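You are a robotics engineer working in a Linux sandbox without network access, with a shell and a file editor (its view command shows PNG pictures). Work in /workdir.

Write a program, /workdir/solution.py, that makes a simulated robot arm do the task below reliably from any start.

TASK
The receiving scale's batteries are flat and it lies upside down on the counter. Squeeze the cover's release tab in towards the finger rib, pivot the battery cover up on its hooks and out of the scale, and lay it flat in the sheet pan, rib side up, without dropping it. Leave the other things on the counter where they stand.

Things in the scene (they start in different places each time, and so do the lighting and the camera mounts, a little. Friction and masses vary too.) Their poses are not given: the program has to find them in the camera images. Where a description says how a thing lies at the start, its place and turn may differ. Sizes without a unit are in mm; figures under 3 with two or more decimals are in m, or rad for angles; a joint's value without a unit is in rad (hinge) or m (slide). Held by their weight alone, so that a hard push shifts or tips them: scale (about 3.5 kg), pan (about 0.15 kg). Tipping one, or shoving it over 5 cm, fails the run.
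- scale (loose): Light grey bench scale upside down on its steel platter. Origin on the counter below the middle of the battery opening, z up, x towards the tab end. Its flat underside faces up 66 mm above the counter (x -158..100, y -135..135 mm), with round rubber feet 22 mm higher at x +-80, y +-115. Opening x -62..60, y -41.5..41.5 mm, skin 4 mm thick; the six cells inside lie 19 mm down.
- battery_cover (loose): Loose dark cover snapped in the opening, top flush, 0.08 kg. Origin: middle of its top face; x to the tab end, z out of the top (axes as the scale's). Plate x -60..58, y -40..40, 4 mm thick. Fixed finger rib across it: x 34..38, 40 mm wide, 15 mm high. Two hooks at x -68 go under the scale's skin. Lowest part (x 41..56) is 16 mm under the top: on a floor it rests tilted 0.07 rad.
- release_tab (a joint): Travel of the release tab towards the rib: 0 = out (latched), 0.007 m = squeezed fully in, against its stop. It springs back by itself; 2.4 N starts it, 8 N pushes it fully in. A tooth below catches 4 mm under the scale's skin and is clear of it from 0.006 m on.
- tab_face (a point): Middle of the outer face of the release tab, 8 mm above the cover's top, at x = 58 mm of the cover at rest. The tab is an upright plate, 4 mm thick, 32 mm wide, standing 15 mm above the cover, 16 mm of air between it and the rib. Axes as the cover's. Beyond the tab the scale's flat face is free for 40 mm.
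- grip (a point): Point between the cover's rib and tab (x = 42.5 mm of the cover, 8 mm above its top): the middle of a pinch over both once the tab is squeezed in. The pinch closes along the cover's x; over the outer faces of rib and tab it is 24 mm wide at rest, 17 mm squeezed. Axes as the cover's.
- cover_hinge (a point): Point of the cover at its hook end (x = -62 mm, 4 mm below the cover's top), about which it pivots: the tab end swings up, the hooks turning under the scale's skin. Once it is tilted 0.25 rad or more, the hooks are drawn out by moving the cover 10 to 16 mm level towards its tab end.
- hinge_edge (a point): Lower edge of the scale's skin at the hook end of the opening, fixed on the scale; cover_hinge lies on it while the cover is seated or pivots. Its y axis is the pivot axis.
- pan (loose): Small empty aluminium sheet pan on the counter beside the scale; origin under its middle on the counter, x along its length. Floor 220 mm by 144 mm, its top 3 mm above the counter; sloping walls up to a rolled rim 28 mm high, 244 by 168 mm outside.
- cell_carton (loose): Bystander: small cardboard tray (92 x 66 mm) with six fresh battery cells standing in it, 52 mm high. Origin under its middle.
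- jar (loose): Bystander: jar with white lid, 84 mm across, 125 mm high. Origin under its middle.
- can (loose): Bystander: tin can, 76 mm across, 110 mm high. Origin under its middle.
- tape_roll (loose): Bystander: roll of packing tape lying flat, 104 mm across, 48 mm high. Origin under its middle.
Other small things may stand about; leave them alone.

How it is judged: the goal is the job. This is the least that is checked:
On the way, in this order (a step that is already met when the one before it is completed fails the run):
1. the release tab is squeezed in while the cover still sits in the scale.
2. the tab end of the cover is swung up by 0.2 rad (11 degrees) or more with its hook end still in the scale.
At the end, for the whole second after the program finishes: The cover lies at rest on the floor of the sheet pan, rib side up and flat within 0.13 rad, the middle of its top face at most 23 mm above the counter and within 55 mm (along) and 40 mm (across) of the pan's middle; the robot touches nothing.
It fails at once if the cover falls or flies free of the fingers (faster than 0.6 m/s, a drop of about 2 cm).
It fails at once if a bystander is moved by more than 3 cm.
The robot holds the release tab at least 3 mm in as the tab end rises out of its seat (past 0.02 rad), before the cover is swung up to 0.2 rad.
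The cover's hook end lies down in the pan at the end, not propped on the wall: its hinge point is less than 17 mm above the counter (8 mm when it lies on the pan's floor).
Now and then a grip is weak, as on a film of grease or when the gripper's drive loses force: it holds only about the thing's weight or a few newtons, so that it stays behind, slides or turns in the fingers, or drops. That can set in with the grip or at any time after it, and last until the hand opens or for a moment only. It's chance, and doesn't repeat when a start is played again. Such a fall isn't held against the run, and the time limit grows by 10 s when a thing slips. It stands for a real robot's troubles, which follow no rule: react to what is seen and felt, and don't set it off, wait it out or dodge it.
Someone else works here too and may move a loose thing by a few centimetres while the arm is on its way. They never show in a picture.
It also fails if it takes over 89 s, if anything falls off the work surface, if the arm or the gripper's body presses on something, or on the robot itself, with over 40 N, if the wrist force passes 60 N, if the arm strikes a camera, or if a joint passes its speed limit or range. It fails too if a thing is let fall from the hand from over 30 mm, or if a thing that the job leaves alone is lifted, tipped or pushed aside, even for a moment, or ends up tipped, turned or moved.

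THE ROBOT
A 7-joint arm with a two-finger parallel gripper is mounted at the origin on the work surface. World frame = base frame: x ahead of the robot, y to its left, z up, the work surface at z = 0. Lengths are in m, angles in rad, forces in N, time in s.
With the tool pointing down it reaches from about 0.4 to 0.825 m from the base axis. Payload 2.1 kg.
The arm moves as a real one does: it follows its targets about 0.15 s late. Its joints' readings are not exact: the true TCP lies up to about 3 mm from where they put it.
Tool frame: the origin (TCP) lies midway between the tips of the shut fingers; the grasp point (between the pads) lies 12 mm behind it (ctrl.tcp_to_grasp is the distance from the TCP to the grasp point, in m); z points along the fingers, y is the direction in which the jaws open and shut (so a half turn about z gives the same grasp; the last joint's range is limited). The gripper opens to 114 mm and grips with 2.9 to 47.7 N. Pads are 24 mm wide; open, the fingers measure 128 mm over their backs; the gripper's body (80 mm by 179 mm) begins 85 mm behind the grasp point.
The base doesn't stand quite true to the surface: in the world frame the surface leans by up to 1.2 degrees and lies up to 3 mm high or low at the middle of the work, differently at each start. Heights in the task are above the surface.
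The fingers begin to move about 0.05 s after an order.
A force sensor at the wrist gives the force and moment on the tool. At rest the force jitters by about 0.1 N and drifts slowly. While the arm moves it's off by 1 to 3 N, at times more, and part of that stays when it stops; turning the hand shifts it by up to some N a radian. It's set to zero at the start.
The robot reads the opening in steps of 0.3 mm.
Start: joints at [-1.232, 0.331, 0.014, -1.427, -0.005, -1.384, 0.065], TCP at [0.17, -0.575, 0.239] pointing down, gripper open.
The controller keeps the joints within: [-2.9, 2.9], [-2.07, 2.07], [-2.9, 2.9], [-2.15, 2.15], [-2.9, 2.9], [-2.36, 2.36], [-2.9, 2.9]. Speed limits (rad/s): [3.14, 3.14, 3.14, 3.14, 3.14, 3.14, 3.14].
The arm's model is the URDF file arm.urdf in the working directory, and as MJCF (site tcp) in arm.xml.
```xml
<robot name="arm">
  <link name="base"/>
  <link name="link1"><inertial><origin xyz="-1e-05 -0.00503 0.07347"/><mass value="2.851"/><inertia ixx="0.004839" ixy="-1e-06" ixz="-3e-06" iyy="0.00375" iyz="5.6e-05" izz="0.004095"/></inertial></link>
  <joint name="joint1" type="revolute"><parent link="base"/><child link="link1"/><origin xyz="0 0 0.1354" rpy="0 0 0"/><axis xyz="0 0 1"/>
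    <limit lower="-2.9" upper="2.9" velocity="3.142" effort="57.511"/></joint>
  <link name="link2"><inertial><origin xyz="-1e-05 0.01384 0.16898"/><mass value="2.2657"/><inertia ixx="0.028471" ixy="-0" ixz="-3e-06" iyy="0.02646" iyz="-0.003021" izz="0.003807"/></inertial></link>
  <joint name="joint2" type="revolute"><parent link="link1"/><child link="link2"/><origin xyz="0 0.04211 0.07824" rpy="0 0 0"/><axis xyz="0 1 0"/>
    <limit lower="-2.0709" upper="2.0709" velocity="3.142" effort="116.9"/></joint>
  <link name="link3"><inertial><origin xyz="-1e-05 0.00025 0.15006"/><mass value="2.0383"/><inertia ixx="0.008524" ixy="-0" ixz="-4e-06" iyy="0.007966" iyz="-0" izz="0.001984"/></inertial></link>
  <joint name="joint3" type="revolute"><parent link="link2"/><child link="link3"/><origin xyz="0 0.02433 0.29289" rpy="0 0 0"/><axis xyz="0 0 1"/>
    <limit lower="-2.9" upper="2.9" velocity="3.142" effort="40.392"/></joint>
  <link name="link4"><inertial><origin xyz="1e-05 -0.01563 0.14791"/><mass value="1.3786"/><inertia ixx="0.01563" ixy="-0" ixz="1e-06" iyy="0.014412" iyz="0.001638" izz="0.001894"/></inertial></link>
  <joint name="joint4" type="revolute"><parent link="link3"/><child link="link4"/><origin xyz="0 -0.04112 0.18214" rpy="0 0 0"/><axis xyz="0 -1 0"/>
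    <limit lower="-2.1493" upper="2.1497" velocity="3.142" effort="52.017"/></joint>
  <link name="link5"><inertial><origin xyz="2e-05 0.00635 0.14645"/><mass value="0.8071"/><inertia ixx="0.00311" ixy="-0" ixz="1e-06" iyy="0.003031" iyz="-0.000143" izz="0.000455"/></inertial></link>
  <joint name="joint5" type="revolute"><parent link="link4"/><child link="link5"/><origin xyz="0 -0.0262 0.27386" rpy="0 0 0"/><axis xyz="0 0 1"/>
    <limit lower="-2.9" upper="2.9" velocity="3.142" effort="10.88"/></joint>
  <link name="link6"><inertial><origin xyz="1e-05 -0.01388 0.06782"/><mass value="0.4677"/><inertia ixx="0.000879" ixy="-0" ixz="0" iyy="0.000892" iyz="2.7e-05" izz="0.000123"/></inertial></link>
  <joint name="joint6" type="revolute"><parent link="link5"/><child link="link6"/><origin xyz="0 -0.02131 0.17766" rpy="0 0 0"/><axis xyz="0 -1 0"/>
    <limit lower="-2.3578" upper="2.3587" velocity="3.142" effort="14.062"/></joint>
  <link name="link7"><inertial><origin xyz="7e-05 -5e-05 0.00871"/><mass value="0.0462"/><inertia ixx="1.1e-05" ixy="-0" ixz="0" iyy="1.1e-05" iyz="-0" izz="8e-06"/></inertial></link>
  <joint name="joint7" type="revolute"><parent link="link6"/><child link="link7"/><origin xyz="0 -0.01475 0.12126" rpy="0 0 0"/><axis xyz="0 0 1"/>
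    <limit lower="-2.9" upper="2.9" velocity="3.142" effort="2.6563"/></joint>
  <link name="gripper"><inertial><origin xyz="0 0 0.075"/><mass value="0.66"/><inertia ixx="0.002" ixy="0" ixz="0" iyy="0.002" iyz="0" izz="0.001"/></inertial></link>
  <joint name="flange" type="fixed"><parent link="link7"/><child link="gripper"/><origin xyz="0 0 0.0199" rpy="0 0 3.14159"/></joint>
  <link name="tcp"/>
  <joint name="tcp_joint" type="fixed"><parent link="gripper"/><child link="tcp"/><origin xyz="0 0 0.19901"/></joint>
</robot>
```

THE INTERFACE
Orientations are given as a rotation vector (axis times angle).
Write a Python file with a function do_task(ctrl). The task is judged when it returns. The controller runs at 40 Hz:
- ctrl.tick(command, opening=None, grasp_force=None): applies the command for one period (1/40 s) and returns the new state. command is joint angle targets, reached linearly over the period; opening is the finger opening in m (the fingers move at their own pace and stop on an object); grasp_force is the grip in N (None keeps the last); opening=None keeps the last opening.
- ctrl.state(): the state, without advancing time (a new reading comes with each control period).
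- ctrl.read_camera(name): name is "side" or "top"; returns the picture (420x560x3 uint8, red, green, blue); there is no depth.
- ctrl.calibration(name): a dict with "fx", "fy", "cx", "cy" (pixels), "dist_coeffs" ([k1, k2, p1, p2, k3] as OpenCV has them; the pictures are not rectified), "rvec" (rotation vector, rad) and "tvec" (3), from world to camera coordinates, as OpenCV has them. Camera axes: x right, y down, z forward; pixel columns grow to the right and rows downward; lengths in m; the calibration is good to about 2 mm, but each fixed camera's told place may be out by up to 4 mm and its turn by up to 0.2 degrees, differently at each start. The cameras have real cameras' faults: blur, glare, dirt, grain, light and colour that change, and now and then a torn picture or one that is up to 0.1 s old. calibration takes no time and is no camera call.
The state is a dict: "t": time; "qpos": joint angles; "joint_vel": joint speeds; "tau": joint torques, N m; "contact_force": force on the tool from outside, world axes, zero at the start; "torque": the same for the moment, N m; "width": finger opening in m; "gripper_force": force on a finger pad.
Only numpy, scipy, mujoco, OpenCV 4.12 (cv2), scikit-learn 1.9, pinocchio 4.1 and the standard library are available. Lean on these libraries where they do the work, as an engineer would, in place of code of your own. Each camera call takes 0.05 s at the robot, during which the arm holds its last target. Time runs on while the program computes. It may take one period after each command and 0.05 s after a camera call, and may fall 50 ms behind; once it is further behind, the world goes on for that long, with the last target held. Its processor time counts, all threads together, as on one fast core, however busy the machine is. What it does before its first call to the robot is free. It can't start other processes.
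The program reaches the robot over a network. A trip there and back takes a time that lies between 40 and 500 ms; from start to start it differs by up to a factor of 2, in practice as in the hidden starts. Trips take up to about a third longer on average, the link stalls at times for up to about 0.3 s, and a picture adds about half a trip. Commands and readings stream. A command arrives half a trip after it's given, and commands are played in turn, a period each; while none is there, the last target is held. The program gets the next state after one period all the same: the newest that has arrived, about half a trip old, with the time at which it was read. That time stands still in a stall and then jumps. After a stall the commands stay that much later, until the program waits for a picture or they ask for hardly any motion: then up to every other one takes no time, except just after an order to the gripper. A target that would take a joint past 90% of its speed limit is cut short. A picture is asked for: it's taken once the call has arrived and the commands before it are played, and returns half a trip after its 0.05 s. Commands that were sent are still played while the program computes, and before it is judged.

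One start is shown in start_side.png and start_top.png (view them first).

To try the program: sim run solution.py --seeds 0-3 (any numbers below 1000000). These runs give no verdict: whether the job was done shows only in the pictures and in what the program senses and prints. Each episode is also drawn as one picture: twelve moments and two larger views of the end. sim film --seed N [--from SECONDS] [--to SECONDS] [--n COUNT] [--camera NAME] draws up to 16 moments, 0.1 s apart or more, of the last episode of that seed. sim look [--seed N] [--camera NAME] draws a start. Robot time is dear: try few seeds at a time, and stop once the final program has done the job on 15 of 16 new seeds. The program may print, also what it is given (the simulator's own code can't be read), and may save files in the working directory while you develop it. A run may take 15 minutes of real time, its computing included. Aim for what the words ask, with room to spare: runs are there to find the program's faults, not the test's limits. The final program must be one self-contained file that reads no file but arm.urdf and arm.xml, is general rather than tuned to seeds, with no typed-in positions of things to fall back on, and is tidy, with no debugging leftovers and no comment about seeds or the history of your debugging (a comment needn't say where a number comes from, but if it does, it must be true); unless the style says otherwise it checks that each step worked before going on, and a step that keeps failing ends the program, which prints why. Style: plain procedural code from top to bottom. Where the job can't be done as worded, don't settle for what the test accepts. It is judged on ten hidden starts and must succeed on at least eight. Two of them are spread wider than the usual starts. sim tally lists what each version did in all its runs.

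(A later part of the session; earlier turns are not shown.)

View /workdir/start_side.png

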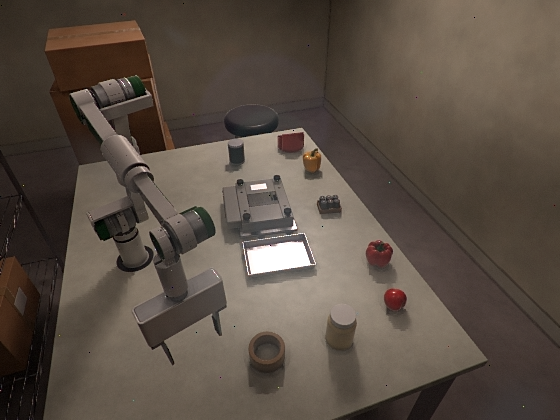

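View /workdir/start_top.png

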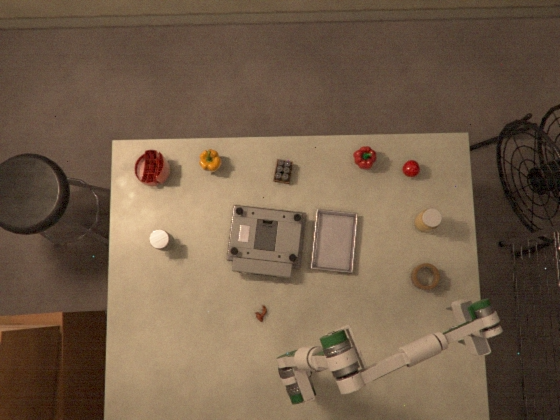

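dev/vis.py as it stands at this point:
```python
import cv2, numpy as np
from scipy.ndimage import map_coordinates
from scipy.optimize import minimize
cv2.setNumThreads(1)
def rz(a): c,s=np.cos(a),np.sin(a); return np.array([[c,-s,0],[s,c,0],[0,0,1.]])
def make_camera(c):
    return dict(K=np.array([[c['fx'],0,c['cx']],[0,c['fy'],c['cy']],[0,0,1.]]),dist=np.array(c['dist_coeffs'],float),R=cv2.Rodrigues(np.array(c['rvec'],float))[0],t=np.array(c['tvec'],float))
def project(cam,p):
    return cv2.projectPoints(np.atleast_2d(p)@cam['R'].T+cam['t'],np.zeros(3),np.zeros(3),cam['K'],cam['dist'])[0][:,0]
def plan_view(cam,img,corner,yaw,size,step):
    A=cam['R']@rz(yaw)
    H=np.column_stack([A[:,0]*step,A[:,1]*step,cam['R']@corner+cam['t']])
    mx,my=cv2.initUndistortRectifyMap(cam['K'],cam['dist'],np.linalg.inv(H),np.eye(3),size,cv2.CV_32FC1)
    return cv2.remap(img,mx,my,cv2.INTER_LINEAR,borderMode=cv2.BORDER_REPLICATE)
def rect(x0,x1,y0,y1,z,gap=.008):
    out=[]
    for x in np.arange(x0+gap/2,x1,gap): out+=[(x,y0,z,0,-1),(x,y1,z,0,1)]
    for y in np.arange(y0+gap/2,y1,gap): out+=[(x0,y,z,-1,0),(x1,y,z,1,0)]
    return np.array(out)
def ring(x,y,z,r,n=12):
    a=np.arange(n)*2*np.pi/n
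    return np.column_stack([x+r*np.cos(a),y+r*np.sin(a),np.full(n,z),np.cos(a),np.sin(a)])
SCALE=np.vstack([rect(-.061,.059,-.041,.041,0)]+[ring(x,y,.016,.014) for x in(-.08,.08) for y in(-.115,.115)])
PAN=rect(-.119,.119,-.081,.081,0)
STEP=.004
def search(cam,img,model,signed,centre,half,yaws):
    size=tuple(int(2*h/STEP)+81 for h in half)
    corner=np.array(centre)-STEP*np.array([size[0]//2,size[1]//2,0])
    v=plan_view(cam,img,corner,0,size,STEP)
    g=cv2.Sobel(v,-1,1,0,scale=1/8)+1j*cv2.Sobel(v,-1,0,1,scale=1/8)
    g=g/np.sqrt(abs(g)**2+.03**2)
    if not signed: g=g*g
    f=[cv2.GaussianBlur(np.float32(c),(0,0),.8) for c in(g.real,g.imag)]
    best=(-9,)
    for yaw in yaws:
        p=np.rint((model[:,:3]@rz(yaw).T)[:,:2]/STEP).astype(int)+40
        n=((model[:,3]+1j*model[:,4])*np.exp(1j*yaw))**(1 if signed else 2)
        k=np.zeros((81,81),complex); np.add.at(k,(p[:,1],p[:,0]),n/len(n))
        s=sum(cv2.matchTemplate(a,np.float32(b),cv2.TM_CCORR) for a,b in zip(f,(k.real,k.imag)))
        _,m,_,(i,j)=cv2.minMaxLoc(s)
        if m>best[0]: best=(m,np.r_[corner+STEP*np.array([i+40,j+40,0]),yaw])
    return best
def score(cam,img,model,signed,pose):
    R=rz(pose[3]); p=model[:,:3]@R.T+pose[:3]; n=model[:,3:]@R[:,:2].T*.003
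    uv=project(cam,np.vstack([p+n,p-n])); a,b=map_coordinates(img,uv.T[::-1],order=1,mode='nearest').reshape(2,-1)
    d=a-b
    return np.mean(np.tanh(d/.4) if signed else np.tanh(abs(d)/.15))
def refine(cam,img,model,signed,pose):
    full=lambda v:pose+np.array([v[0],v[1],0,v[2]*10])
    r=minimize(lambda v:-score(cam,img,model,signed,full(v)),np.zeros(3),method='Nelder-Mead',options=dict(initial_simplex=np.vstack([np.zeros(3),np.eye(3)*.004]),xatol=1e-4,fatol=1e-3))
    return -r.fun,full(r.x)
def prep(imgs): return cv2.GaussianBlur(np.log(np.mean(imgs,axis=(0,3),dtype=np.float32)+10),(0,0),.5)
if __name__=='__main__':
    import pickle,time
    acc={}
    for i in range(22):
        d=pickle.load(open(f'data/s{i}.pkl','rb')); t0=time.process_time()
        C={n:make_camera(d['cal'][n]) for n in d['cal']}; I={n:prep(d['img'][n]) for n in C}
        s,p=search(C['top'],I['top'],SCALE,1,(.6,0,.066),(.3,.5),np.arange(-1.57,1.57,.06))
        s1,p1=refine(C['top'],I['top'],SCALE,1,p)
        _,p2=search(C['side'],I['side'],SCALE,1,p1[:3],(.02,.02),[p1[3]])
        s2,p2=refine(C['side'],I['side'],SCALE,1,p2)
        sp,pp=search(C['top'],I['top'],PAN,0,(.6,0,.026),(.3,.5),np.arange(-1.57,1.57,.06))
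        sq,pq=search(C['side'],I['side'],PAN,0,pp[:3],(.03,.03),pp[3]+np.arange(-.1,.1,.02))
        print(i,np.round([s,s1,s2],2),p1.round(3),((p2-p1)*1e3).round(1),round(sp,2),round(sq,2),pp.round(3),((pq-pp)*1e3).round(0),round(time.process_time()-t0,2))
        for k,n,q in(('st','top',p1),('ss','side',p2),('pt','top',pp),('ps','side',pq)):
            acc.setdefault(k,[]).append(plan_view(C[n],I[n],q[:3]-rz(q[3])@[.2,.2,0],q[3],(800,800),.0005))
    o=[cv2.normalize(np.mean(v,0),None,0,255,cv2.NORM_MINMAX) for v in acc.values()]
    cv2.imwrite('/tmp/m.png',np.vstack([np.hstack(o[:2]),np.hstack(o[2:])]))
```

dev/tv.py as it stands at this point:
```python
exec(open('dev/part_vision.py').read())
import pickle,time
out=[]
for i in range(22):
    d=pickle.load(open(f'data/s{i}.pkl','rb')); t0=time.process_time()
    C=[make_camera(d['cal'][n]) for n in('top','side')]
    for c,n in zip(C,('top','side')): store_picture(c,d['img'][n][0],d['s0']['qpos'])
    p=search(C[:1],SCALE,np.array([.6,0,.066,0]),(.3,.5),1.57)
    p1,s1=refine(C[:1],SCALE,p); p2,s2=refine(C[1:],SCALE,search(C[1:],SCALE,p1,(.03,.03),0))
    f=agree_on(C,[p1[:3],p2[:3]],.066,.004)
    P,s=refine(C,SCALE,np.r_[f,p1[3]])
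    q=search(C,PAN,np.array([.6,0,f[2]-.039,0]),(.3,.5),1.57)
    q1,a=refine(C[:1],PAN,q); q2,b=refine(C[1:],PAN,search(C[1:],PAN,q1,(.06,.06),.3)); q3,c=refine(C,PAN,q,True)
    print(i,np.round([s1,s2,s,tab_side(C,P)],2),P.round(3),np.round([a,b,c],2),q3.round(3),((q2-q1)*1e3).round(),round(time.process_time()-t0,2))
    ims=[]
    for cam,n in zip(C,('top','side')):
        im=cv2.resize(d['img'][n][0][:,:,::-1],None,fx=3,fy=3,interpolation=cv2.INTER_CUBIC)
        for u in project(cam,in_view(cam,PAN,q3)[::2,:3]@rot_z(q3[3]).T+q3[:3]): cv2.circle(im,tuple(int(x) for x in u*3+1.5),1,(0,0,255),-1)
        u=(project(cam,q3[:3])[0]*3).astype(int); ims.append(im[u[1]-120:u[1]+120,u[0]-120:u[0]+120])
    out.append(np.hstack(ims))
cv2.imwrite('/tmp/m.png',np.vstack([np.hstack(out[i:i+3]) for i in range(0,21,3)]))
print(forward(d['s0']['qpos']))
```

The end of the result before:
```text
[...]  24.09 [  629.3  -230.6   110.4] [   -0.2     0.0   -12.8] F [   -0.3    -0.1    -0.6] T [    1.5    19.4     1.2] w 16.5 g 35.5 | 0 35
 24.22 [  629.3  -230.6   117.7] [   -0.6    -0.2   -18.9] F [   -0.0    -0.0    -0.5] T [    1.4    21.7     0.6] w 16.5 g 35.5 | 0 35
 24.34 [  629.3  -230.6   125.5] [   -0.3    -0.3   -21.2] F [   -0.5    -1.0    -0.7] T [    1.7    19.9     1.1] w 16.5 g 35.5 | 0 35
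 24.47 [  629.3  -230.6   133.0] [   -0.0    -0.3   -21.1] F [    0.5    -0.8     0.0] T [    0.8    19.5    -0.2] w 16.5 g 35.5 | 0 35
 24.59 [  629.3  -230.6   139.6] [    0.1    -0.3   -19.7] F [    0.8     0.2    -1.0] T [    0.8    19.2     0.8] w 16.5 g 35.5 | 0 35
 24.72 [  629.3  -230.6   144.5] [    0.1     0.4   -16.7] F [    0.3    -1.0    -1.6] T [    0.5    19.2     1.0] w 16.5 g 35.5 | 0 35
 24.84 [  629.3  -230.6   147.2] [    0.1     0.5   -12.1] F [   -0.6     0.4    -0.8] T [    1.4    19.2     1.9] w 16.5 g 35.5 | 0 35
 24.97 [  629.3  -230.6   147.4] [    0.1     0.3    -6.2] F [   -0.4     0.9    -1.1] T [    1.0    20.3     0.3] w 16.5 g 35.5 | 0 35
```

```bash
cd /workdir; python -c "
import cv2,numpy as np,pickle
d=pickle.load(open('data/last.pkl','rb'))
I=[]
for n,t,q,i in d['im'][2:]:
    c=i[170:290,180:400] if n=='top' else i[140:310,190:400][:,:]
    c=cv2.resize(c[:,:,::-1],None,fx=3.5,fy=3.5,interpolation=cv2.INTER_CUBIC); o=np.zeros((600,780,3),np.uint8); o[:c.shape[0],:c.shape[1]]=c; I.append(o)
cv2.imwrite('/tmp/m.png',np.vstack([np.hstack(I[i:i+2]) for i in (0,6,8)]))"
```

View /tmp/m.png

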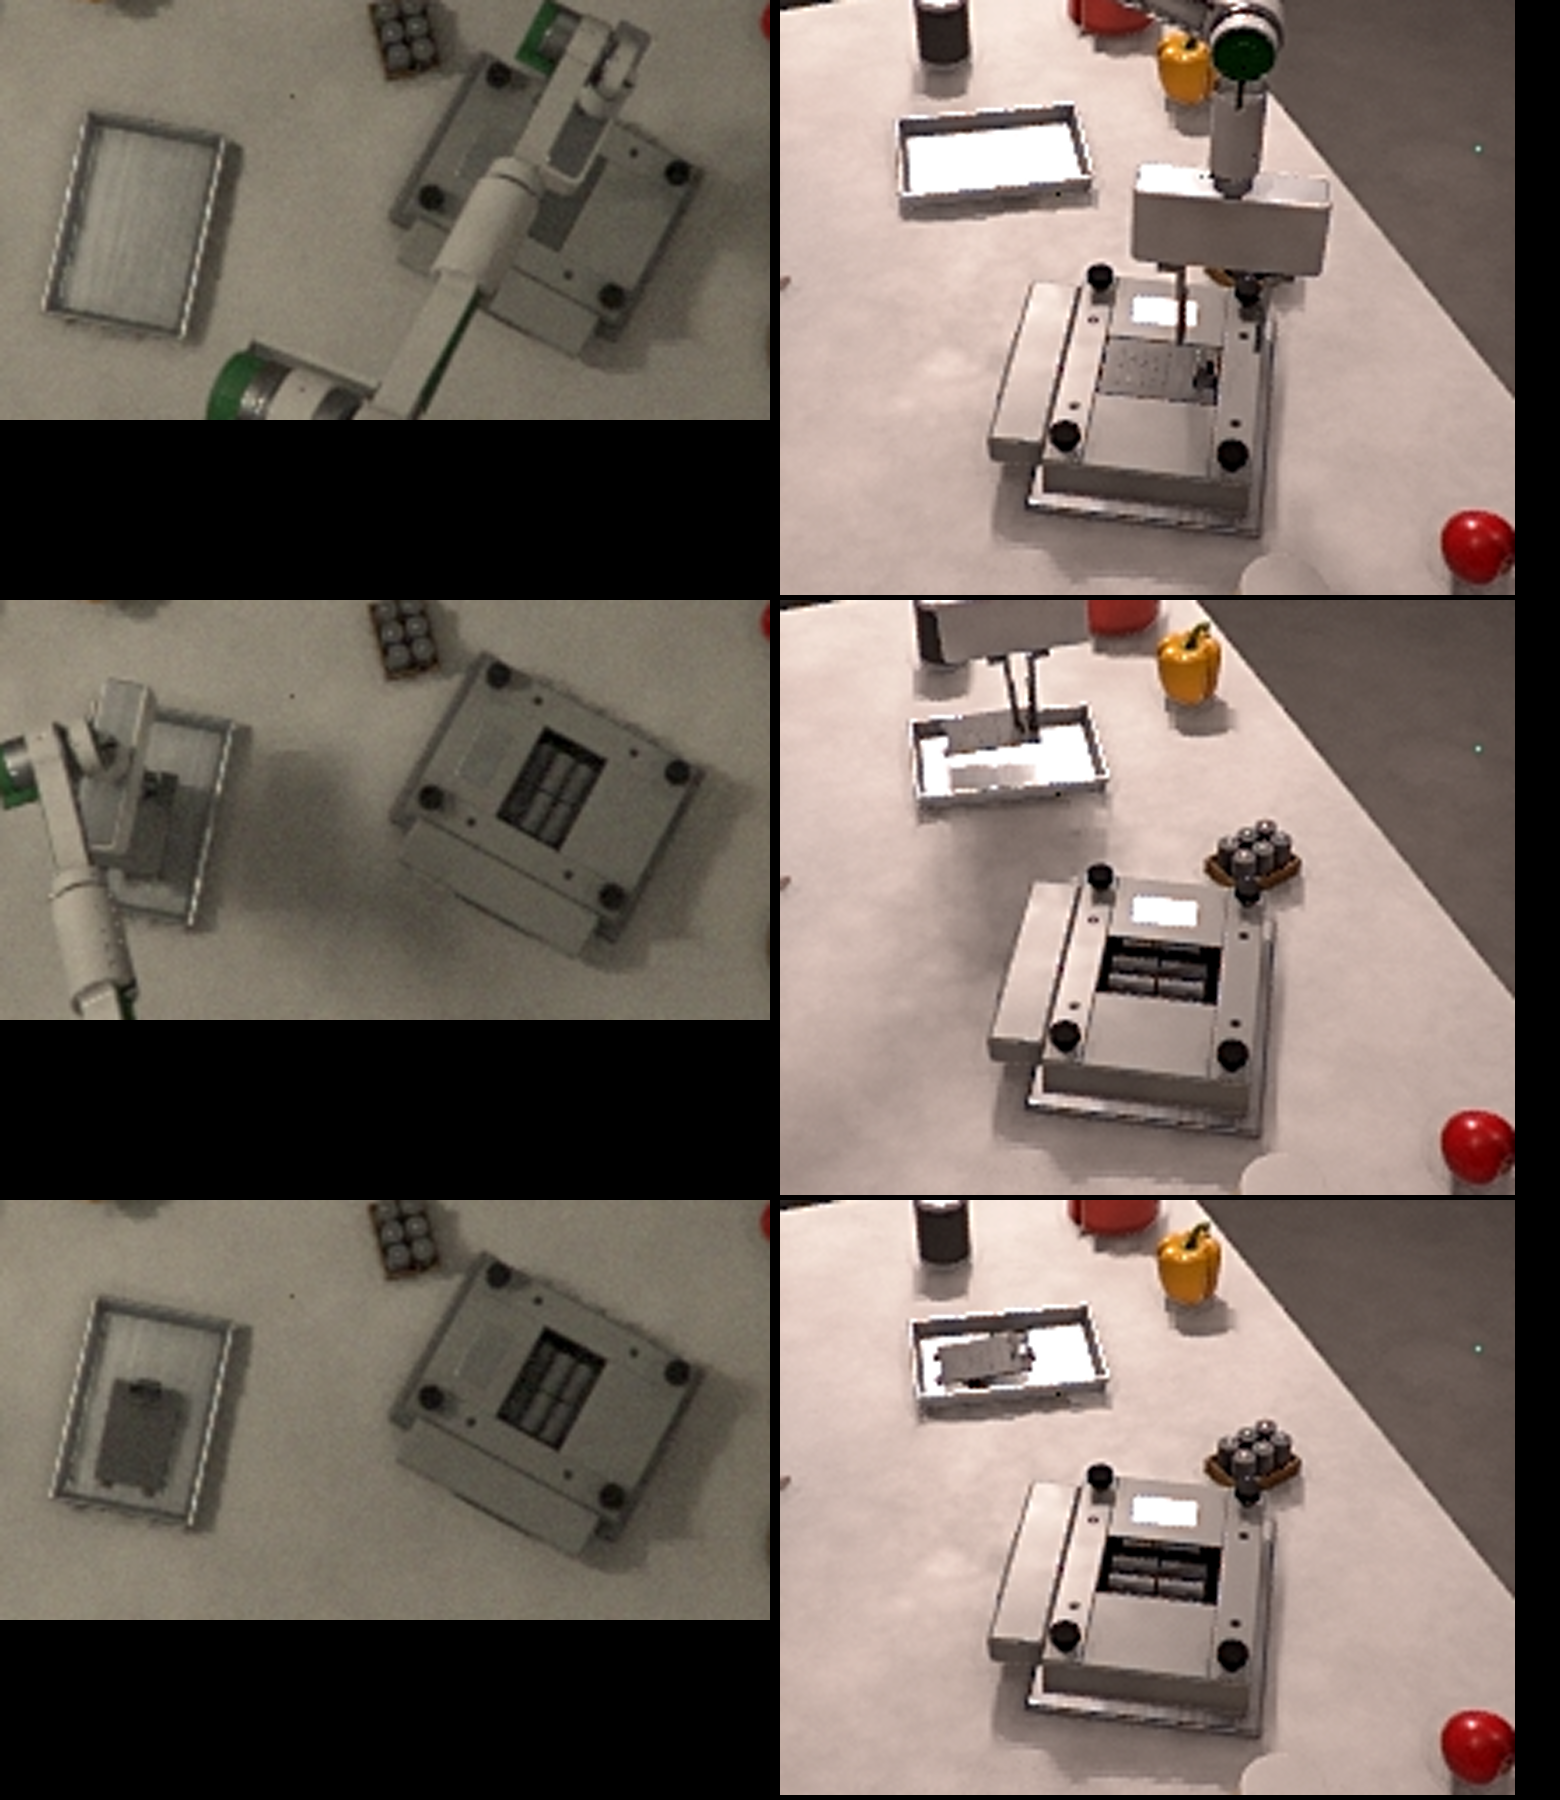

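```bash
cd /workdir; cat > solution.py <<'E'
"""Take the battery cover out of the upturned scale and lay it in the sheet pan.

The cameras find the scale, the pan and the cover; the fingers then feel for the cover's top and
its rib. A step that goes wrong raises RuntimeError, after which the arm lets go, looks where the
cover is and starts again from there.
"""
import cv2
import mujoco
import numpy as np
from scipy.ndimage import map_coordinates
from scipy.optimize import lsq_linear, minimize
from scipy.spatial.transform import Rotation

cv2.setNumThreads(1)

MODEL = mujoco.MjModel.from_xml_path("arm.xml")
DATA = mujoco.MjData(MODEL)
LIMITS = np.array([2.9, 2.07, 2.9, 2.15, 2.9, 2.36, 2.9]) - 0.02
PERIOD = 0.025
UP = np.array([0.0, 0.0, 1.0])

# Heights above the counter
SCALE_TOP = 0.066
PAN_RIM = 0.027
RESTING_TOP = 0.019     # the cover's top at the rib when it lies in the pan
CARRY_HEIGHT = 0.122    # the TCP, with the cover clear of the scale's feet
TRAVEL_HEIGHT = 0.21    # the TCP, clear of everything

# The cover, in its own frame
HINGE = np.array([-0.062, 0.0, -0.004])
PINCH = np.array([0.0425, 0.0, 0.0012])     # the TCP while the cover is held
RIB_FACE = 0.034
RESTING_TILT = 0.07
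OPEN_TILT = 0.31
DRAW = 0.014

GRIP_FORCE = 38.0
FEEL_FORCE = 3.0
ATTEMPTS = 5
LAST_START = 72.0       # s; no time for another attempt after this

WORK_MIDDLE, WORK_REACH = (0.58, 0.0), (0.3, 0.5)   # the part of the counter that is searched
CELL = 0.004            # grid of the coarse searches


# ------------------------------------------------------------------ geometry
# A pose is (x, y, z, yaw, tilt, roll); a positive tilt raises the +x end.

def rotation(vector):
    return cv2.Rodrigues(np.array(vector, float))[0]


def make_pose(position, yaw=0.0, tilt=0.0):
    return np.r_[position, yaw, tilt, 0.0]


def axes_of(pose):
    return rotation([0, 0, pose[3]]) @ rotation([0, -pose[4], 0]) @ rotation([pose[5], 0, 0])


def to_world(pose, points):
    return pose[:3] + np.asarray(points) @ axes_of(pose).T


def to_local(pose, points):
    return (points - pose[:3]) @ axes_of(pose)


def pinned(pose, local, world):
    """The pose shifted so that its point `local` lies at `world`."""
    return np.r_[pose[:3] + world - to_world(pose, local), pose[3:]]


def nearest_half_turn(angle, to):
    return angle + np.pi * np.round((to - angle) / np.pi)


def forward(q):
    """TCP position and tool axes for the joint angles."""
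    DATA.qpos[:] = q
    mujoco.mj_kinematics(MODEL, DATA)
    return DATA.site_xpos[0].copy(), DATA.site_xmat[0].reshape(3, 3).copy()


def inverse(q, position, axes, rounds):
    """Joint angles near q, within the limits, for a TCP position and tool axes."""
    jacobian = np.zeros((6, 7))
    weights = np.array([1, 1, 1, 0.3, 0.3, 0.3])
    damping = 0.003 * np.diag([1, 1, 4, 1, 1, 1, 1])
    for _ in range(rounds):
        at, turned = forward(q)
        mujoco.mj_comPos(MODEL, DATA)
        mujoco.mj_jacSite(MODEL, DATA, jacobian[:3], jacobian[3:], 0)
        error = np.r_[position - at, Rotation.from_matrix(axes @ turned.T).as_rotvec()]
        bounds = np.maximum(-LIMITS - q, -0.3), np.minimum(LIMITS - q, 0.3)
        q = q + lsq_linear(np.vstack([weights[:, None] * jacobian, damping]),
                           np.r_[weights * error, np.zeros(7)], bounds, method="bvls").x
    return q


# ------------------------------------------------------------------ shapes
# A shape is a table of edge points. Each row holds the place (3), the direction from the dark to
# the light side (3), and the normal of the face that must be in view for the edge to show (3).

def rectangle(x0, x1, y0, y1, z, dark_inside=True, face_out=0.0, face_up=1.0):
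    xs, ys = np.arange(x0 + 0.004, x1, 0.008), np.arange(y0 + 0.004, y1, 0.008)
    points = ([(x, y0, 0, -1) for x in xs] + [(x, y1, 0, 1) for x in xs]
              + [(x0, y, -1, 0) for y in ys] + [(x1, y, 1, 0) for y in ys])
    sign = 1 if dark_inside else -1
    return np.array([(x, y, z, sign * nx, sign * ny, 0, face_out * nx, face_out * ny, face_up)
                     for x, y, nx, ny in points])


def dark_disc(x, y, z, radius):
    angles = np.arange(12) * np.pi / 6
    return np.array([(x + radius * c, y + radius * s, z, c, s, 0, 0, 0, 1)
                     for c, s in zip(np.cos(angles), np.sin(angles))])


def patch(x0, x1, y0, y1, nx, ny):
    return np.array([(x, y, 0) for x in np.linspace(x0, x1, nx) for y in np.linspace(y0, y1, ny)])


# The scale's origin is here the middle of its opening, the pan's the middle of its rim.
SCALE = np.vstack([rectangle(-0.0615, 0.0595, -0.041, 0.041, 0)]
                  + [dark_disc(x, y, 0.016, 0.014) for x in (-0.08, 0.08) for y in (-0.115, 0.115)])
PAN = np.vstack([rectangle(-0.108, 0.108, -0.070, 0.070, -0.024, False, -1, 0.28),
                 rectangle(-0.1165, 0.1165, -0.0785, 0.0785, 0, True, -1, 0.28),
                 rectangle(-0.1225, 0.1225, -0.0845, 0.0845, 0, False)])
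COVER = rectangle(-0.060, 0.058, -0.040, 0.040, 0)
COVER_PLAIN = np.vstack([patch(-0.054, 0.022, -0.034, 0.034, 11, 9),
                         patch(0.03, 0.052, -0.033, 0.033, 4, 2)])
COVER_TAB_END = patch(0.032, 0.054, -0.02, 0.02, 8, 9)


# ------------------------------------------------------------------ cameras

def make_camera(ctrl, name):
    c = ctrl.calibration(name)
    return {"name": name, "K": np.array([[c["fx"], 0, c["cx"]], [0, c["fy"], c["cy"]], [0, 0, 1.0]]),
            "dist": np.array(c["dist_coeffs"], float),
            "R": rotation(c["rvec"]), "t": np.array(c["tvec"], float)}


def eye(camera):
    return -camera["R"].T @ camera["t"]


def project(camera, points):
    local = np.atleast_2d(points) @ camera["R"].T + camera["t"]
    return cv2.projectPoints(local, np.zeros(3), np.zeros(3), camera["K"], camera["dist"])[0][:, 0]


def store_picture(camera, picture, q):
    """Keep the picture as log brightness, with NaN where the arm is in the way."""
    tcp, axes = forward(q)
    body, across, joints = tcp - 0.135 * axes[:, 2], 0.06 * axes[:, 1], DATA.xpos[1:]
    limbs = [(a, b, 0.05) for a, b in zip(joints, joints[1:])]
    limbs += [(joints[-1], body, 0.04), (body - across, body + across, 0.05)]
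    hidden = np.zeros(picture.shape[:2], np.uint8)
    for a, b, radius in limbs:
        depth = (camera["R"] @ (a + b) / 2 + camera["t"])[2]
        start, end = np.rint(project(camera, [a, b])).astype(int).tolist()
        cv2.line(hidden, start, end, 1, int(2 * radius * camera["K"][0, 0] / depth))
    grey = np.log(picture.mean(axis=2, dtype=np.float32) + 10)
    camera["image"] = np.where(hidden, np.float32("nan"), cv2.GaussianBlur(grey, (0, 0), 0.5))


def look(arm, cameras):
    for camera in cameras:
        store_picture(camera, arm["ctrl"].read_camera(camera["name"]), arm["q"])


def brightness(camera, points):
    return map_coordinates(camera["image"], project(camera, points).T[::-1], order=1, mode="nearest")


# ------------------------------------------------------------------ fitting shapes

def in_view(camera, shape, pose):
    return shape[shape[:, 6:] @ to_local(pose, eye(camera)) > 0]


def edge_code(x, y):
    """An edge's direction as four channels: two that carry its sign and two that do not."""
    return np.stack([x, y, x * x - y * y, 2 * x * y], axis=-1).astype(np.float32)


def edge_field(camera, corner, size):
    """Edge codes of the picture over a level grid that starts at the corner."""
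    to_camera = np.column_stack([CELL * camera["R"][:, :2], camera["R"] @ corner + camera["t"]])
    maps = cv2.initUndistortRectifyMap(camera["K"], camera["dist"], np.linalg.inv(to_camera),
                                       np.eye(3), size, cv2.CV_32FC1)
    plan = cv2.remap(camera["image"], *maps, cv2.INTER_LINEAR, borderMode=cv2.BORDER_REPLICATE)
    gx, gy = cv2.Sobel(plan, -1, 1, 0, scale=1 / 8), cv2.Sobel(plan, -1, 0, 1, scale=1 / 8)
    strength = np.sqrt(gx ** 2 + gy ** 2 + 0.03 ** 2)
    return cv2.GaussianBlur(np.nan_to_num(edge_code(gx / strength, gy / strength)), (0, 0), 0.7)


def search(cameras, shape, guess, reach, turn, count=1):
    """The `count` best level poses on a grid within reach (x, y) and turn of the guess."""
    margin = int((np.linalg.norm(shape[:, :2], axis=1) + 2 * abs(shape[:, 2])).max() / CELL) + 2
    half = np.array([int(reach[0] / CELL), int(reach[1] / CELL), 0])
    first = guess[:3] - CELL * half
    fields = [edge_field(camera, first - CELL * np.array([margin, margin, 0]),
                         (2 * (half[:2] + margin) + 1).tolist()) for camera in cameras]
    yaws = guess[3] + np.linspace(-turn, turn, 2 * int(turn / 0.07) + 1)
    scores = np.zeros((len(yaws), 2 * half[1] + 1, 2 * half[0] + 1), np.float32)
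    for score, yaw in zip(scores, yaws):
        pose = make_pose(guess[:3], yaw)
        for camera, field in zip(cameras, fields):
            edges, ray = in_view(camera, shape, pose), guess[:3] - eye(camera)
            places = edges[:, :3] @ axes_of(pose).T - np.outer(edges[:, 2], ray / ray[2])
            cells = np.rint(places[:, :2] / CELL).astype(int) + margin
            code = edge_code(*(edges[:, 3:6] @ axes_of(pose).T).T[:2])
            kernel = np.zeros((2 * margin + 1, 2 * margin + 1, 4), np.float32)
            np.add.at(kernel, (cells[:, 1], cells[:, 0]), code / len(edges))
            score += cv2.matchTemplate(field, kernel, cv2.TM_CCORR)
    poses = []
    for _ in range(count):
        k, j, i = np.unravel_index(scores.argmax(), scores.shape)
        poses.append(make_pose(first + CELL * np.array([i, j, 0]), yaws[k]))
        scores[max(k - 3, 0):k + 4, max(j - 2, 0):j + 3, max(i - 2, 0):i + 3] = -np.inf
    return poses


def contrasts(camera, shape, pose):
    """Contrast, from -1 to 1, across each edge point; NaN where the arm hides it."""
    edges = in_view(camera, shape, pose)
    sides = np.vstack([edges[:, :3] + 0.003 * edges[:, 3:6], edges[:, :3] - 0.003 * edges[:, 3:6]])
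    light, dark = brightness(camera, to_world(pose, sides)).reshape(2, -1)
    return np.tanh((light - dark) / 0.3)


def match(cameras, shape, pose):
    """How well the shape's edges show at the pose; hidden ones count as nothing."""
    found = np.nan_to_num(np.concatenate([contrasts(camera, shape, pose) for camera in cameras]))
    return np.mean(np.maximum(found, -0.4 * found))


def roughness(cameras, pose, points):
    """How uneven the brightness is over points of the cover, from 0 to 1."""
    total = 0.0
    for camera in cameras:
        values = brightness(camera, to_world(pose, points))
        values = values[np.isfinite(values)]
        if len(values):
            total += np.tanh(abs(values - np.median(values)) / 0.25).sum()
    return total / (len(cameras) * len(points))


def cover_match(cameras, pose):
    """The cover is a dark rectangle that is plain inside, unlike the opening with its cells."""
    return match(cameras, COVER, pose) - roughness(cameras, pose, COVER_PLAIN)


def refine(score, guess, free):
    """The pose near the guess with the best score, varying the components listed in `free`."""
    basis = np.diag([1, 1, 1, 10.0, 20.0, 20.0])[free]
    start = np.zeros(len(free))
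    options = {"initial_simplex": np.vstack([start, 0.004 * np.eye(len(free))]),
               "xatol": 3e-4, "fatol": 2e-3, "maxfev": 60 * len(free)}
    fit = minimize(lambda v: -score(guess + v @ basis), start, method="Nelder-Mead", options=options)
    return guess + fit.x @ basis


def locate(cameras, shape, guess, reach, turn, count=1, free=(0, 1, 3)):
    """Coarse search, then a fine fit of the best candidates."""
    def score(pose):
        return match(cameras, shape, pose)
    return max((refine(score, pose, list(free))
                for pose in search(cameras, shape, guess, reach, turn, count)), key=score)


def turned_round(pose):
    """The cover's pose with its two ends swapped."""
    return np.r_[to_world(pose, [-0.002, 0, 0]), pose[3] + np.pi, -pose[4:]]


def tab_end_forward(cameras, pose):
    """Of the two ways the outline can lie, the one with rib, slot and tab at +x."""
    pose = max([pose, turned_round(pose)], key=lambda p: roughness(cameras, p, COVER_TAB_END))
    return np.r_[pose[:3], (pose[3] + np.pi) % (2 * np.pi) - np.pi, pose[4:]]


def make_cameras_agree(cameras, sightings, height):
    """Fuse the cameras' sightings of a point of known height and shift them to meet there."""
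    rows, values = [UP[None]], [[height]]
    for camera, point in zip(cameras, sightings):
        ray = (point - eye(camera)) / np.linalg.norm(point - eye(camera))
        rows.append(np.eye(3) - np.outer(ray, ray))
        values.append(rows[-1] @ point)
    fused = np.linalg.lstsq(np.vstack(rows), np.concatenate(values), rcond=None)[0]
    for camera, point, off_ray in zip(cameras, sightings, rows[1:]):
        camera["t"] = camera["t"] + camera["R"] @ off_ray @ (point - fused)
    return fused


# ------------------------------------------------------------------ finding things

def find_scale(arm, cameras):
    top, side = cameras
    for _ in range(3):
        look(arm, cameras)
        above = locate([top], SCALE, make_pose([*WORK_MIDDLE, SCALE_TOP]), WORK_REACH, np.pi / 2)
        aslant = locate([side], SCALE, above, (0.03, 0.03), 0)
        if min(match([top], SCALE, above), match([side], SCALE, aslant)) > 0.45:
            middle = make_cameras_agree(cameras, [above[:3], aslant[:3]], SCALE_TOP)
            pose = tab_end_forward(cameras, make_pose(middle, above[3]))
            return refine(lambda p: match(cameras, SCALE, p), pose, [0, 1, 3])
    raise RuntimeError("the scale is not to be seen")


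def find_pan(arm, cameras, scale):
    guess = make_pose([*WORK_MIDDLE, scale[2] - SCALE_TOP + PAN_RIM])
    for _ in range(3):
        pan = locate(cameras, PAN, guess, WORK_REACH, np.pi / 2, 4, (0, 1, 2, 3))
        if (match(cameras, PAN, pan) > 0.12 and abs(pan[2] - guess[2]) < 0.018
                and np.linalg.norm(pan[:2] - scale[:2]) > 0.18):
            return pan
        look(arm, cameras)
    raise RuntimeError("the pan is not to be seen")


def follow(cameras, shape, pose):
    """Where the thing is now: the same pose, unless the pictures clearly show it elsewhere."""
    found = locate(cameras, shape, pose, (0.07, 0.07), 0.35, 2)
    return found if match(cameras, shape, found) > 1.15 * match(cameras, shape, pose) + 0.01 else pose


def find_cover(cameras, scale, near):
    """The loose or seated cover, at any height and slope near a place, and how well it matches."""
    def score(pose):
        return cover_match(cameras, pose)
    counter, above = scale[2] - SCALE_TOP, eye(cameras[0])
    outlines = search(cameras[:1], COVER, make_pose([*near[:2], counter + 0.045]), (0.22, 0.3), np.pi / 2, 12)
    guesses = []
    for pose in outlines:
        ray = (pose[:3] - above) / (pose[2] - above[2])
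        guesses.append(max((make_pose(pose[:3] + rise * ray, pose[3] + turn)
                            for rise in np.arange(-0.04, 0.05, 0.006) for turn in (0, np.pi)), key=score))
    guesses = sorted(guesses, key=score, reverse=True)[:3]
    cover = max((refine(score, pose, [0, 1, 2, 3, 4, 5]) for pose in guesses), key=score)
    cover = refine(score, tab_end_forward(cameras, cover), [0, 1, 2, 3, 4, 5])
    return cover, score(cover)


def survey(arm, cameras, scene, near):
    """Look from the lookout and bring the scene up to date."""
    for _ in range(3):
        look(arm, cameras)
        cover, quality = find_cover(cameras, scene["scale"], near)
        if quality > 0.25:
            scene["pan"] = follow(cameras, PAN, scene["pan"])
            scene["scale"] = follow(cameras, SCALE, scene["scale"])
            offset = to_local(scene["scale"], cover[:3])
            scene["seated"] = np.linalg.norm(offset) < 0.004 and abs(cover[4]) < 0.06
            scene["cover"] = scene["scale"] if scene["seated"] else cover
            return
    raise RuntimeError("the cover is not to be seen")


def lies_in_pan(cover, pan):
    corners = to_local(pan, to_world(cover, patch(-0.066, 0.058, -0.04, 0.04, 2, 2)))
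    middle = to_local(pan, cover[:3])
    return (np.all(abs(corners[:, :2]) < [0.11, 0.072]) and middle[2] + PAN_RIM < 0.023
            and np.hypot(cover[4] - RESTING_TILT, cover[5]) < 0.13)


# ------------------------------------------------------------------ moving the arm

def tick(arm, q=None, opening=None, force=None):
    if q is not None:
        arm["q"] = q
    arm["state"] = arm["ctrl"].tick(arm["q"], opening, force)


def wait(arm, seconds, until=None):
    """Hold still for the time, or until the condition is met; says whether it was."""
    for _ in range(round(seconds / PERIOD)):
        tick(arm)
        if until and until():
            return True
    return False


def tcp(arm):
    return forward(arm["state"]["qpos"])[0]


def settle(arm, within=0.0004):
    target = forward(arm["q"])[0]
    wait(arm, 1.3, lambda: np.linalg.norm(tcp(arm) - target) < within)


def resting_force(arm):
    readings = []
    for _ in range(6):
        tick(arm)
        readings.append(arm["state"]["contact_force"])
    return np.mean(readings, axis=0)


def ease(seconds):
    s = np.linspace(0, 1, round(seconds / PERIOD) + 1)[1:]
    return s * s * (3 - 2 * s)


def swing(arm, goal):
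    """Move in joint space."""
    start = arm["q"]
    for s in ease(0.5 + 0.8 * abs(goal - start).max()):
        tick(arm, start + s * (goal - start))


def step_to(arm, position, axes):
    q = inverse(arm["q"], position, axes, 2)
    if np.linalg.norm(forward(q)[0] - position) > 0.004 or abs(q - arm["q"]).max() > 2.5 * PERIOD:
        raise RuntimeError("the arm cannot reach there")
    tick(arm, q)


def move(arm, position, axes, seconds, stop=None):
    """Move the TCP in a straight line, unless the stop condition is met on the way."""
    start, start_axes = forward(arm["q"])
    turn = Rotation.from_matrix(axes @ start_axes.T).as_rotvec()
    for s in ease(seconds):
        step_to(arm, start + s * (position - start), rotation(s * turn) @ start_axes)
        if stop and stop():
            return


def feel(arm, direction, distance, speed, touching):
    """Creep along until something is touched; returns the TCP there, or None."""
    start, axes = forward(arm["q"])
    for gone in np.arange(0, distance, speed * PERIOD):
        step_to(arm, start + gone * direction, axes)
        if touching():
            return tcp(arm)
    return None


def hover_at(arm, position, normal):
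    """Come to rest just off a surface. The joints stick under load, so first lift well clear."""
    axes = forward(arm["q"])[1]
    move(arm, position + 0.007 * normal, axes, 0.3)
    wait(arm, 0.8, lambda: (tcp(arm) - position) @ normal > 0.002)
    move(arm, position, axes, 0.4)
    wait(arm, 0.25)
    settle(arm)


def let_go(arm):
    """Open the fingers gently, so that the tab's spring does not flick the cover."""
    for opening in np.linspace(min(arm["state"]["width"], 0.04), 0.04, 20):
        tick(arm, opening=opening, force=GRIP_FORCE)
    wait(arm, 1.0, lambda: arm["state"]["width"] > 0.037)


def withdraw(arm, lookout):
    """Back out along the fingers, rise, and swing out of the cameras' view."""
    position, axes = forward(arm["q"])
    if position[2] < TRAVEL_HEIGHT - 0.04:
        position = position - 0.03 * axes[:, 2]
        move(arm, position, axes, 0.5)
        swing(arm, inverse(arm["q"], np.r_[position[:2], TRAVEL_HEIGHT], axes, 10))
    swing(arm, lookout)
    settle(arm, 0.02)


# ------------------------------------------------------------------ the job

def gripped(arm):
    """The tab is squeezed fully in and the fingers press hard."""
    return 0.0145 < arm["state"]["width"] < 0.018 and arm["state"]["gripper_force"] > 0.4 * GRIP_FORCE


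def emptied(arm):
    return arm["state"]["width"] < 0.012


def choose_hand(cover, pan):
    """Tool axes in the cover's frame that keep the last joint mid-range, and that joint's angle."""
    at_cover = np.arctan2(cover[1], cover[0]) - cover[3]
    at_pan = np.arctan2(pan[1], pan[0]) - nearest_half_turn(pan[3], cover[3])
    wrist = nearest_half_turn(np.pi / 2, -(at_cover + at_pan) / 2)
    side = np.sin(wrist)
    return np.array([[0, -side, 0], [-side, 0, 0], [0, 0, -1.0]]), at_cover + wrist


def approach(arm, cameras, scene, lookout, over, opening):
    """Bring the open fingers above the rib and tab, following the thing if it has been moved."""
    cover = scene["cover"]
    arm["hand"], wrist = choose_hand(cover, scene["pan"])
    above = np.r_[to_world(cover, over + 0.04 * UP)[:2], TRAVEL_HEIGHT]
    goal = inverse(np.r_[np.arctan2(above[1], above[0]), lookout[1:6], wrist],
                   above, axes_of(cover) @ arm["hand"], 30)
    tick(arm, opening=opening, force=GRIP_FORCE)
    swing(arm, goal)
    for _ in range(4):
        move(arm, to_world(cover, over + 0.04 * UP), axes_of(cover) @ arm["hand"], 0.9)
        wait(arm, 0.1)
        look(arm, cameras)
        if not scene["seated"]:
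            return
        scene["scale"] = scene["cover"] = follow(cameras, SCALE, cover)
        if np.linalg.norm(scene["cover"][:2] - cover[:2]) < 0.004:
            return
        cover = scene["cover"]
    raise RuntimeError("the scale does not stay in one place")


def feel_for_rib(arm, cover, over):
    """Correct the cover's pose by touching its top and then the outer face of its rib."""
    axes = axes_of(cover)
    along, normal = axes[:, 0], axes[:, 2]
    move(arm, to_world(cover, over + 0.014 * UP), axes @ arm["hand"], 0.6)
    settle(arm, 0.002)
    rest = resting_force(arm)
    top = feel(arm, -normal, 0.03, 0.007, lambda: arm["state"]["gripper_force"] > 0.4
               or (arm["state"]["contact_force"] - rest) @ normal > 4)
    if top is None or to_local(cover, top)[2] > 0.011:
        raise RuntimeError("the cover's top is not where it was seen")
    hover_at(arm, top + PINCH[2] * normal, normal)

    tick(arm, opening=0.0, force=FEEL_FORCE)
    touched = wait(arm, 1.5, lambda: arm["state"]["gripper_force"] > 0.6 * FEEL_FORCE or emptied(arm))
    wait(arm, 0.15)
    width = arm["state"]["width"]
    if not touched or width < 0.018:
        raise RuntimeError("the rib is not where it was seen")
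    rib = tcp(arm) - width / 2 * along
    tick(arm, opening=width + 0.006)
    return np.r_[to_world(cover, [to_local(cover, rib)[0] - RIB_FACE, 0, to_local(cover, top)[2]]), cover[3:]]


def squeeze(arm, cover):
    """Pinch rib and tab; returns the cover's pose as the hand holds it."""
    move(arm, to_world(cover, PINCH), axes_of(cover) @ arm["hand"], 0.5)
    settle(arm, 0.0006)
    for _ in range(3):
        tick(arm, opening=0.0, force=GRIP_FORCE)
        wait(arm, 1.3, lambda: gripped(arm))
        wait(arm, 0.25)
        if gripped(arm):
            return pinned(cover, PINCH, tcp(arm))
        if emptied(arm):
            break
        let_go(arm)
    raise RuntimeError("the tab could not be squeezed in")


def pick_up(arm, cameras, scene, lookout):
    # The fingers start nearer the rib than the tab, so that closing them meets the rib first.
    ahead, opening = (0.055, 0.07) if scene["seated"] else (0.048, 0.048)
    over = np.array([ahead, 0, 0])
    approach(arm, cameras, scene, lookout, over, opening)
    cover = feel_for_rib(arm, scene["cover"], over)
    if scene["seated"]:
        # What was felt is truer than what was seen: carry the difference over to the whole scene.
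        error = cover[:3] - scene["cover"][:3]
        for camera in cameras:
            camera["t"] = camera["t"] - camera["R"] @ error
        scene["scale"], scene["pan"] = cover, scene["pan"] + make_pose(error)
    return squeeze(arm, cover)


def unhook(arm, cover):
    """Swing the tab end up about the hinge and draw the hooks out; returns the cover's pose."""
    hinge, rest, path = to_world(cover, HINGE), resting_force(arm), [cover]
    tilted = pinned(np.r_[cover[:4], max(OPEN_TILT, cover[4]), cover[5]], HINGE, hinge)
    level = rotation([0, 0, cover[3]])[:, 0]
    path += [pinned(cover + s * (tilted - cover), HINGE, hinge) for s in ease(2.2)] + [tilted] * 10
    path += [tilted + s * make_pose(DRAW * level) for s in ease(0.9)]
    path += [path[-1]] * 10
    for done, pose in enumerate(path):
        step_to(arm, to_world(pose, PINCH), axes_of(pose) @ arm["hand"])
        strained = np.linalg.norm(arm["state"]["contact_force"] - rest) > 18
        if strained or not gripped(arm):
            for back in path[done::-2]:
                if emptied(arm) or (arm["state"]["contact_force"] - rest)[2] > 5:
                    break
                step_to(arm, to_world(back, PINCH), axes_of(back) @ arm["hand"])
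            raise RuntimeError("the cover jammed" if strained else "the grip gave way at the scale")
    return path[-1]


def lift(arm, cover, height):
    """Raise the cover straight out, then to the carrying height at the tilt it will rest at."""
    start = to_world(cover, PINCH)
    upright = axes_of(make_pose(start, cover[3], RESTING_TILT)) @ arm["hand"]
    move(arm, start + 0.02 * UP, axes_of(cover) @ arm["hand"], 0.6, lambda: not gripped(arm))
    move(arm, np.r_[start[:2], max(height, start[2] + 0.02)], upright, 0.9, lambda: not gripped(arm))
    if not gripped(arm):
        if not emptied(arm):
            rest = resting_force(arm)
            feel(arm, -UP, tcp(arm)[2] - start[2] + 0.012, 0.02,
                 lambda: emptied(arm) or (arm["state"]["contact_force"] - rest)[2] > 3)
        raise RuntimeError("the grip gave way in the lift")


def place_in_pan(arm, pan, yaw):
    """TCP position and tool axes that lay the cover mid-pan, or as near as the arm reaches."""
    level = make_pose(pan[:3], nearest_half_turn(pan[3], yaw))
    axes = axes_of(make_pose(pan[:3], level[3], RESTING_TILT)) @ arm["hand"]
    for shift in (0, 0.012, -0.012, 0.024, -0.024, 0.034, -0.034):
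        position = to_world(level, PINCH + [0.005 + shift, 0, RESTING_TOP - PAN_RIM])
        lowest = position - 0.008 * UP
        if np.linalg.norm(forward(inverse(arm["q"], lowest, axes, 12))[0] - lowest) < 0.001:
            return position, axes
    raise RuntimeError("the pan is out of reach")


def carry(arm, position, axes, seconds):
    move(arm, position, axes, seconds, lambda: emptied(arm))
    if emptied(arm):
        raise RuntimeError("the cover slipped out of the fingers")


def lay_down(arm, cameras, scene, yaw):
    """Carry the cover over the pan, look whether the pan is still there, and set it on its floor."""
    position, axes = place_in_pan(arm, scene["pan"], yaw)
    start, start_axes = forward(arm["q"])
    turn = Rotation.from_matrix(axes @ start_axes.T).magnitude()
    carry(arm, np.r_[position[:2], start[2]], axes, 0.8 + max(2.5 * np.linalg.norm((position - start)[:2]), turn))
    for _ in range(3):
        carry(arm, position + 0.038 * UP, axes, 0.8)
        wait(arm, 0.1)
        look(arm, cameras)
        before, scene["pan"] = scene["pan"], follow(cameras, PAN, scene["pan"])
        position, axes = place_in_pan(arm, scene["pan"], yaw)
        if np.linalg.norm(scene["pan"][:2] - before[:2]) < 0.006:
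            break
    carry(arm, position + 0.011 * UP, axes, 0.7)
    settle(arm, 0.002)
    rest = resting_force(arm)
    floor = feel(arm, -UP, 0.028, 0.007,
                 lambda: emptied(arm) or (arm["state"]["contact_force"] - rest)[2] > 2.5)
    if emptied(arm):
        raise RuntimeError("the cover slipped out of the fingers")
    if floor is None:
        raise RuntimeError("the pan's floor was not felt")
    hover_at(arm, floor + 0.001 * UP, UP)


def move_cover(arm, cameras, scene, lookout):
    cover = pick_up(arm, cameras, scene, lookout)
    if np.linalg.norm(to_local(scene["scale"], to_world(cover, HINGE)) - HINGE) < 0.018:
        cover = unhook(arm, cover)
    lift(arm, cover, scene["scale"][2] - SCALE_TOP + CARRY_HEIGHT)
    lay_down(arm, cameras, scene, cover[3])


def do_task(ctrl):
    state = ctrl.state()
    arm = {"ctrl": ctrl, "state": state, "q": np.array(state["qpos"])}
    cameras = [make_camera(ctrl, "top"), make_camera(ctrl, "side")]
    lookout = np.r_[-np.pi / 2, arm["q"][1:]]
    try:
        withdraw(arm, lookout)
        scale = find_scale(arm, cameras)
        scene = {"scale": scale, "cover": scale, "seated": True, "pan": find_pan(arm, cameras, scale)}
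        for _ in range(ATTEMPTS):
            try:
                move_cover(arm, cameras, scene, lookout)
            except RuntimeError as trouble:
                print(f"{arm['state']['t']:.1f} s: {trouble}")
            last_held = tcp(arm)
            let_go(arm)
            withdraw(arm, lookout)
            survey(arm, cameras, scene, last_held)
            if lies_in_pan(scene["cover"], scene["pan"]):
                print("Done: the cover lies in the pan.")
                return
            if arm["state"]["t"] > LAST_START:
                break
        print("Stopped: the cover is not in the pan, and attempts or time have run out.")
    except RuntimeError as trouble:
        print(f"Stopped: {trouble}.")
E
cat > dev/tv.py <<'E'
exec(open('solution.py').read())
import pickle,time
np.set_printoptions(suppress=True,linewidth=200,precision=3)
class Ctl:
    def __init__(s,d): s.d=d
    def calibration(s,n): return s.d['cal'][n]
    def read_camera(s,n): return s.d['img'][n][1]
for i in range(22):
    d=pickle.load(open(f'data/s{i}.pkl','rb')); t0=time.process_time(); c=Ctl(d)
    C=[make_camera(c,n) for n in('top','side')]; arm=dict(ctrl=c,q=d['s0']['qpos'])
    S=find_scale(arm,C); P=find_pan(arm,C,S); t1=time.process_time()
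    cv,ql=find_cover(C,S,S)
    print(i,S[:4],round(match(C,SCALE,S),2),'pan',P[:4],round(match(C,PAN,P),2),'cov',(cv-S)*1e3//1,round(ql,2),np.round([roughness(C,p,COVER_TAB_END) for p in(S,turned_round(S))],2),round(t1-t0,2),round(time.process_time()-t1,2))
    arm['hand'],w=choose_hand(S,P); q=inverse(np.r_[np.arctan2(S[1],S[0]),arm['q'][1:6],w],S[:3]+[.04,0,.15],axes_of(S)@arm['hand'],30)
    if i<6: print(w,q)
E
python dev/tv.py
```

```text
0 [0.569 0.252 0.063 0.536] 0.84 pan [ 0.412 -0.171  0.023 -0.039] 0.53 cov [-1. -1. -1. -1. -1. 29.] 0.67 [0.49 0.06] 2.0 0.75
1.4521323777119746 [ 0.435  0.466  0.02  -1.293 -0.009 -1.382  1.49 ]
1 [ 0.544 -0.29   0.065 -0.583] 0.88 pan [0.573 0.221 0.032 0.087] 0.33 cov [ -2.  -1.   0.   4. -29.  49.] 0.73 [0.66 0.04] 2.06 1.27
-1.4766242889497 [-0.418  0.45   0.021 -1.313 -0.01  -1.379 -1.384]
2 [ 0.586 -0.208  0.066 -0.491] 0.85 pan [ 0.543  0.27   0.031 -0.179] 0.61 cov [-2.  0. -1.  9.  0. 93.] 0.57 [0.58 0.11] 2.59 1.16
-1.4206732149085917 [-0.278  0.464  0.022 -1.288 -0.01  -1.39  -1.338]
3 [0.409 0.244 0.064 0.098] 0.79 pan [ 0.538 -0.2    0.025 -0.138] 0.63 cov [ -1.   0.  -1. -11.  39.  16.] 0.64 [0.66 0.05] 2.72 1.07
-1.1319903009340182 [ 0.558  0.161  0.013 -1.698 -0.002 -1.283 -1.098]
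4 [ 0.56  -0.292  0.067 -0.507] 0.9 pan [ 0.595  0.138  0.026 -0.135] 0.35 cov [-1.  0.  1.  0.  5. 28.] 0.61 [0.64 0.14] 2.69 0.85
-1.5446793032157524 [-0.412  0.481  0.022 -1.26  -0.01  -1.4   -1.455]
5 [ 0.463  0.288  0.068 -0.255] 0.78 pan [ 0.51  -0.122  0.02  -0.184] 0.5 cov [-1.  0.  0. -4.  0. 45.] 0.62 [0.6  0.06] 1.91 0.86
-0.760388953202396 [ 0.57   0.297  0.016 -1.518 -0.005 -1.327 -0.729]
6 [ 0.537 -0.128  0.068 -0.149] 0.89 pan [ 0.667  0.202  0.026 -0.072] 0.4 cov [-1. -1.  0. -5.  7. 21.] 0.68 [0.7  0.11] 2.32 0.9
7 [ 0.545  0.186  0.068 -0.321] 0.83 pan [ 0.417 -0.11   0.021  0.133] 0.46 cov [-1. -1. -1. -9. 22. 29.] 0.67 [0.55 0.07] 2.32 1.01
8 [ 0.495 -0.131  0.065  0.345] 0.89 pan [ 0.46   0.321  0.023 -0.058] 0.28 cov [-1. -1.  1. -4. 51. 28.] 0.68 [0.59 0.06] 2.3 1.03
9 [0.616 0.192 0.066 0.338] 0.81 pan [ 0.473 -0.129  0.027  0.167] 0.51 cov [ -1.  -1.  -1. -18.  43.  30.] 0.64 [0.49 0.06] 2.56 1.2
10 [ 0.512 -0.333  0.067 -0.427] 0.88 pan [0.462 0.167 0.033 0.13 ] 0.38 cov [-1.  0.  0.  7. -6. 42.] 0.74 [0.66 0.04] 2.3 1.08
11 [ 0.463 -0.309  0.067 -0.564] 0.78 pan [ 0.406  0.357  0.024 -0.145] 0.3 cov [ -2.   0.   0.  14. -10.  20.] 0.59 [0.55 0.05] 1.8 0.69
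12 [ 0.567  0.09   0.066 -0.375] 0.89 pan [ 0.408 -0.157  0.025 -0.15 ] 0.47 cov [  0.  -1.  -1.  -7.  17. -11.] 0.74 [0.56 0.06] 2.45 1.0
13 [ 0.491  0.159  0.067 -0.289] 0.76 pan [ 0.519 -0.293  0.023 -0.202] 0.56 cov [-2.  0.  0. -3.  9. 37.] 0.54 [0.45 0.07] 2.2 1.12
14 [0.497 0.291 0.063 0.446] 0.81 pan [ 0.634 -0.181  0.03   0.09 ] 0.61 cov [ -1.  -1.   1. -22.  59. -13.] 0.66 [0.59 0.07] 2.01 1.08
15 [ 0.479 -0.23   0.063 -0.552] 0.88 pan [ 0.47   0.121  0.028 -0.059] 0.5 cov [ -1.  -1.   1.   5. -11.  45.] 0.73 [0.6  0.06] 2.51 1.04
16 [ 0.45   0.291  0.067 -0.177] 0.87 pan [ 0.624 -0.127  0.032  0.14 ] 0.48 cov [ -1.  -1.   0.  -5.   5. -33.] 0.7 [0.47 0.1 ] 2.33 1.18
17 [ 0.593 -0.214  0.064 -0.154] 0.88 pan [0.435 0.25  0.031 0.049] 0.53 cov [-2. -1.  0. -6. 29. 54.] 0.7 [0.64 0.09] 2.39 0.97
18 [ 0.655  0.144  0.069 -0.497] 0.85 pan [ 0.568 -0.289  0.022  0.029] 0.49 cov [ 0.  0. -1.  5. -5. 17.] 0.68 [0.67 0.05] 2.23 1.0
19 [ 0.579  0.255  0.066 -0.524] 0.86 pan [ 0.506 -0.098  0.021  0.018] 0.49 cov [-1. -1.  0.  0. -1. 22.] 0.72 [0.47 0.05] 2.51 1.0
20 [0.557 0.229 0.065 0.03 ] 0.87 pan [ 0.419 -0.177  0.03   0.196] 0.44 cov [ -1.  -1.   0. -22.  43.  -6.] 0.68 [0.64 0.09] 2.59 1.06
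21 [ 0.569 -0.238  0.064 -0.499] 0.86 pan [ 0.462  0.309  0.02  -0.158] 0.54 cov [ -1.   0.  -1.   4. -13.  30.] 0.67 [0.49 0.08] 2.42 1.03
```

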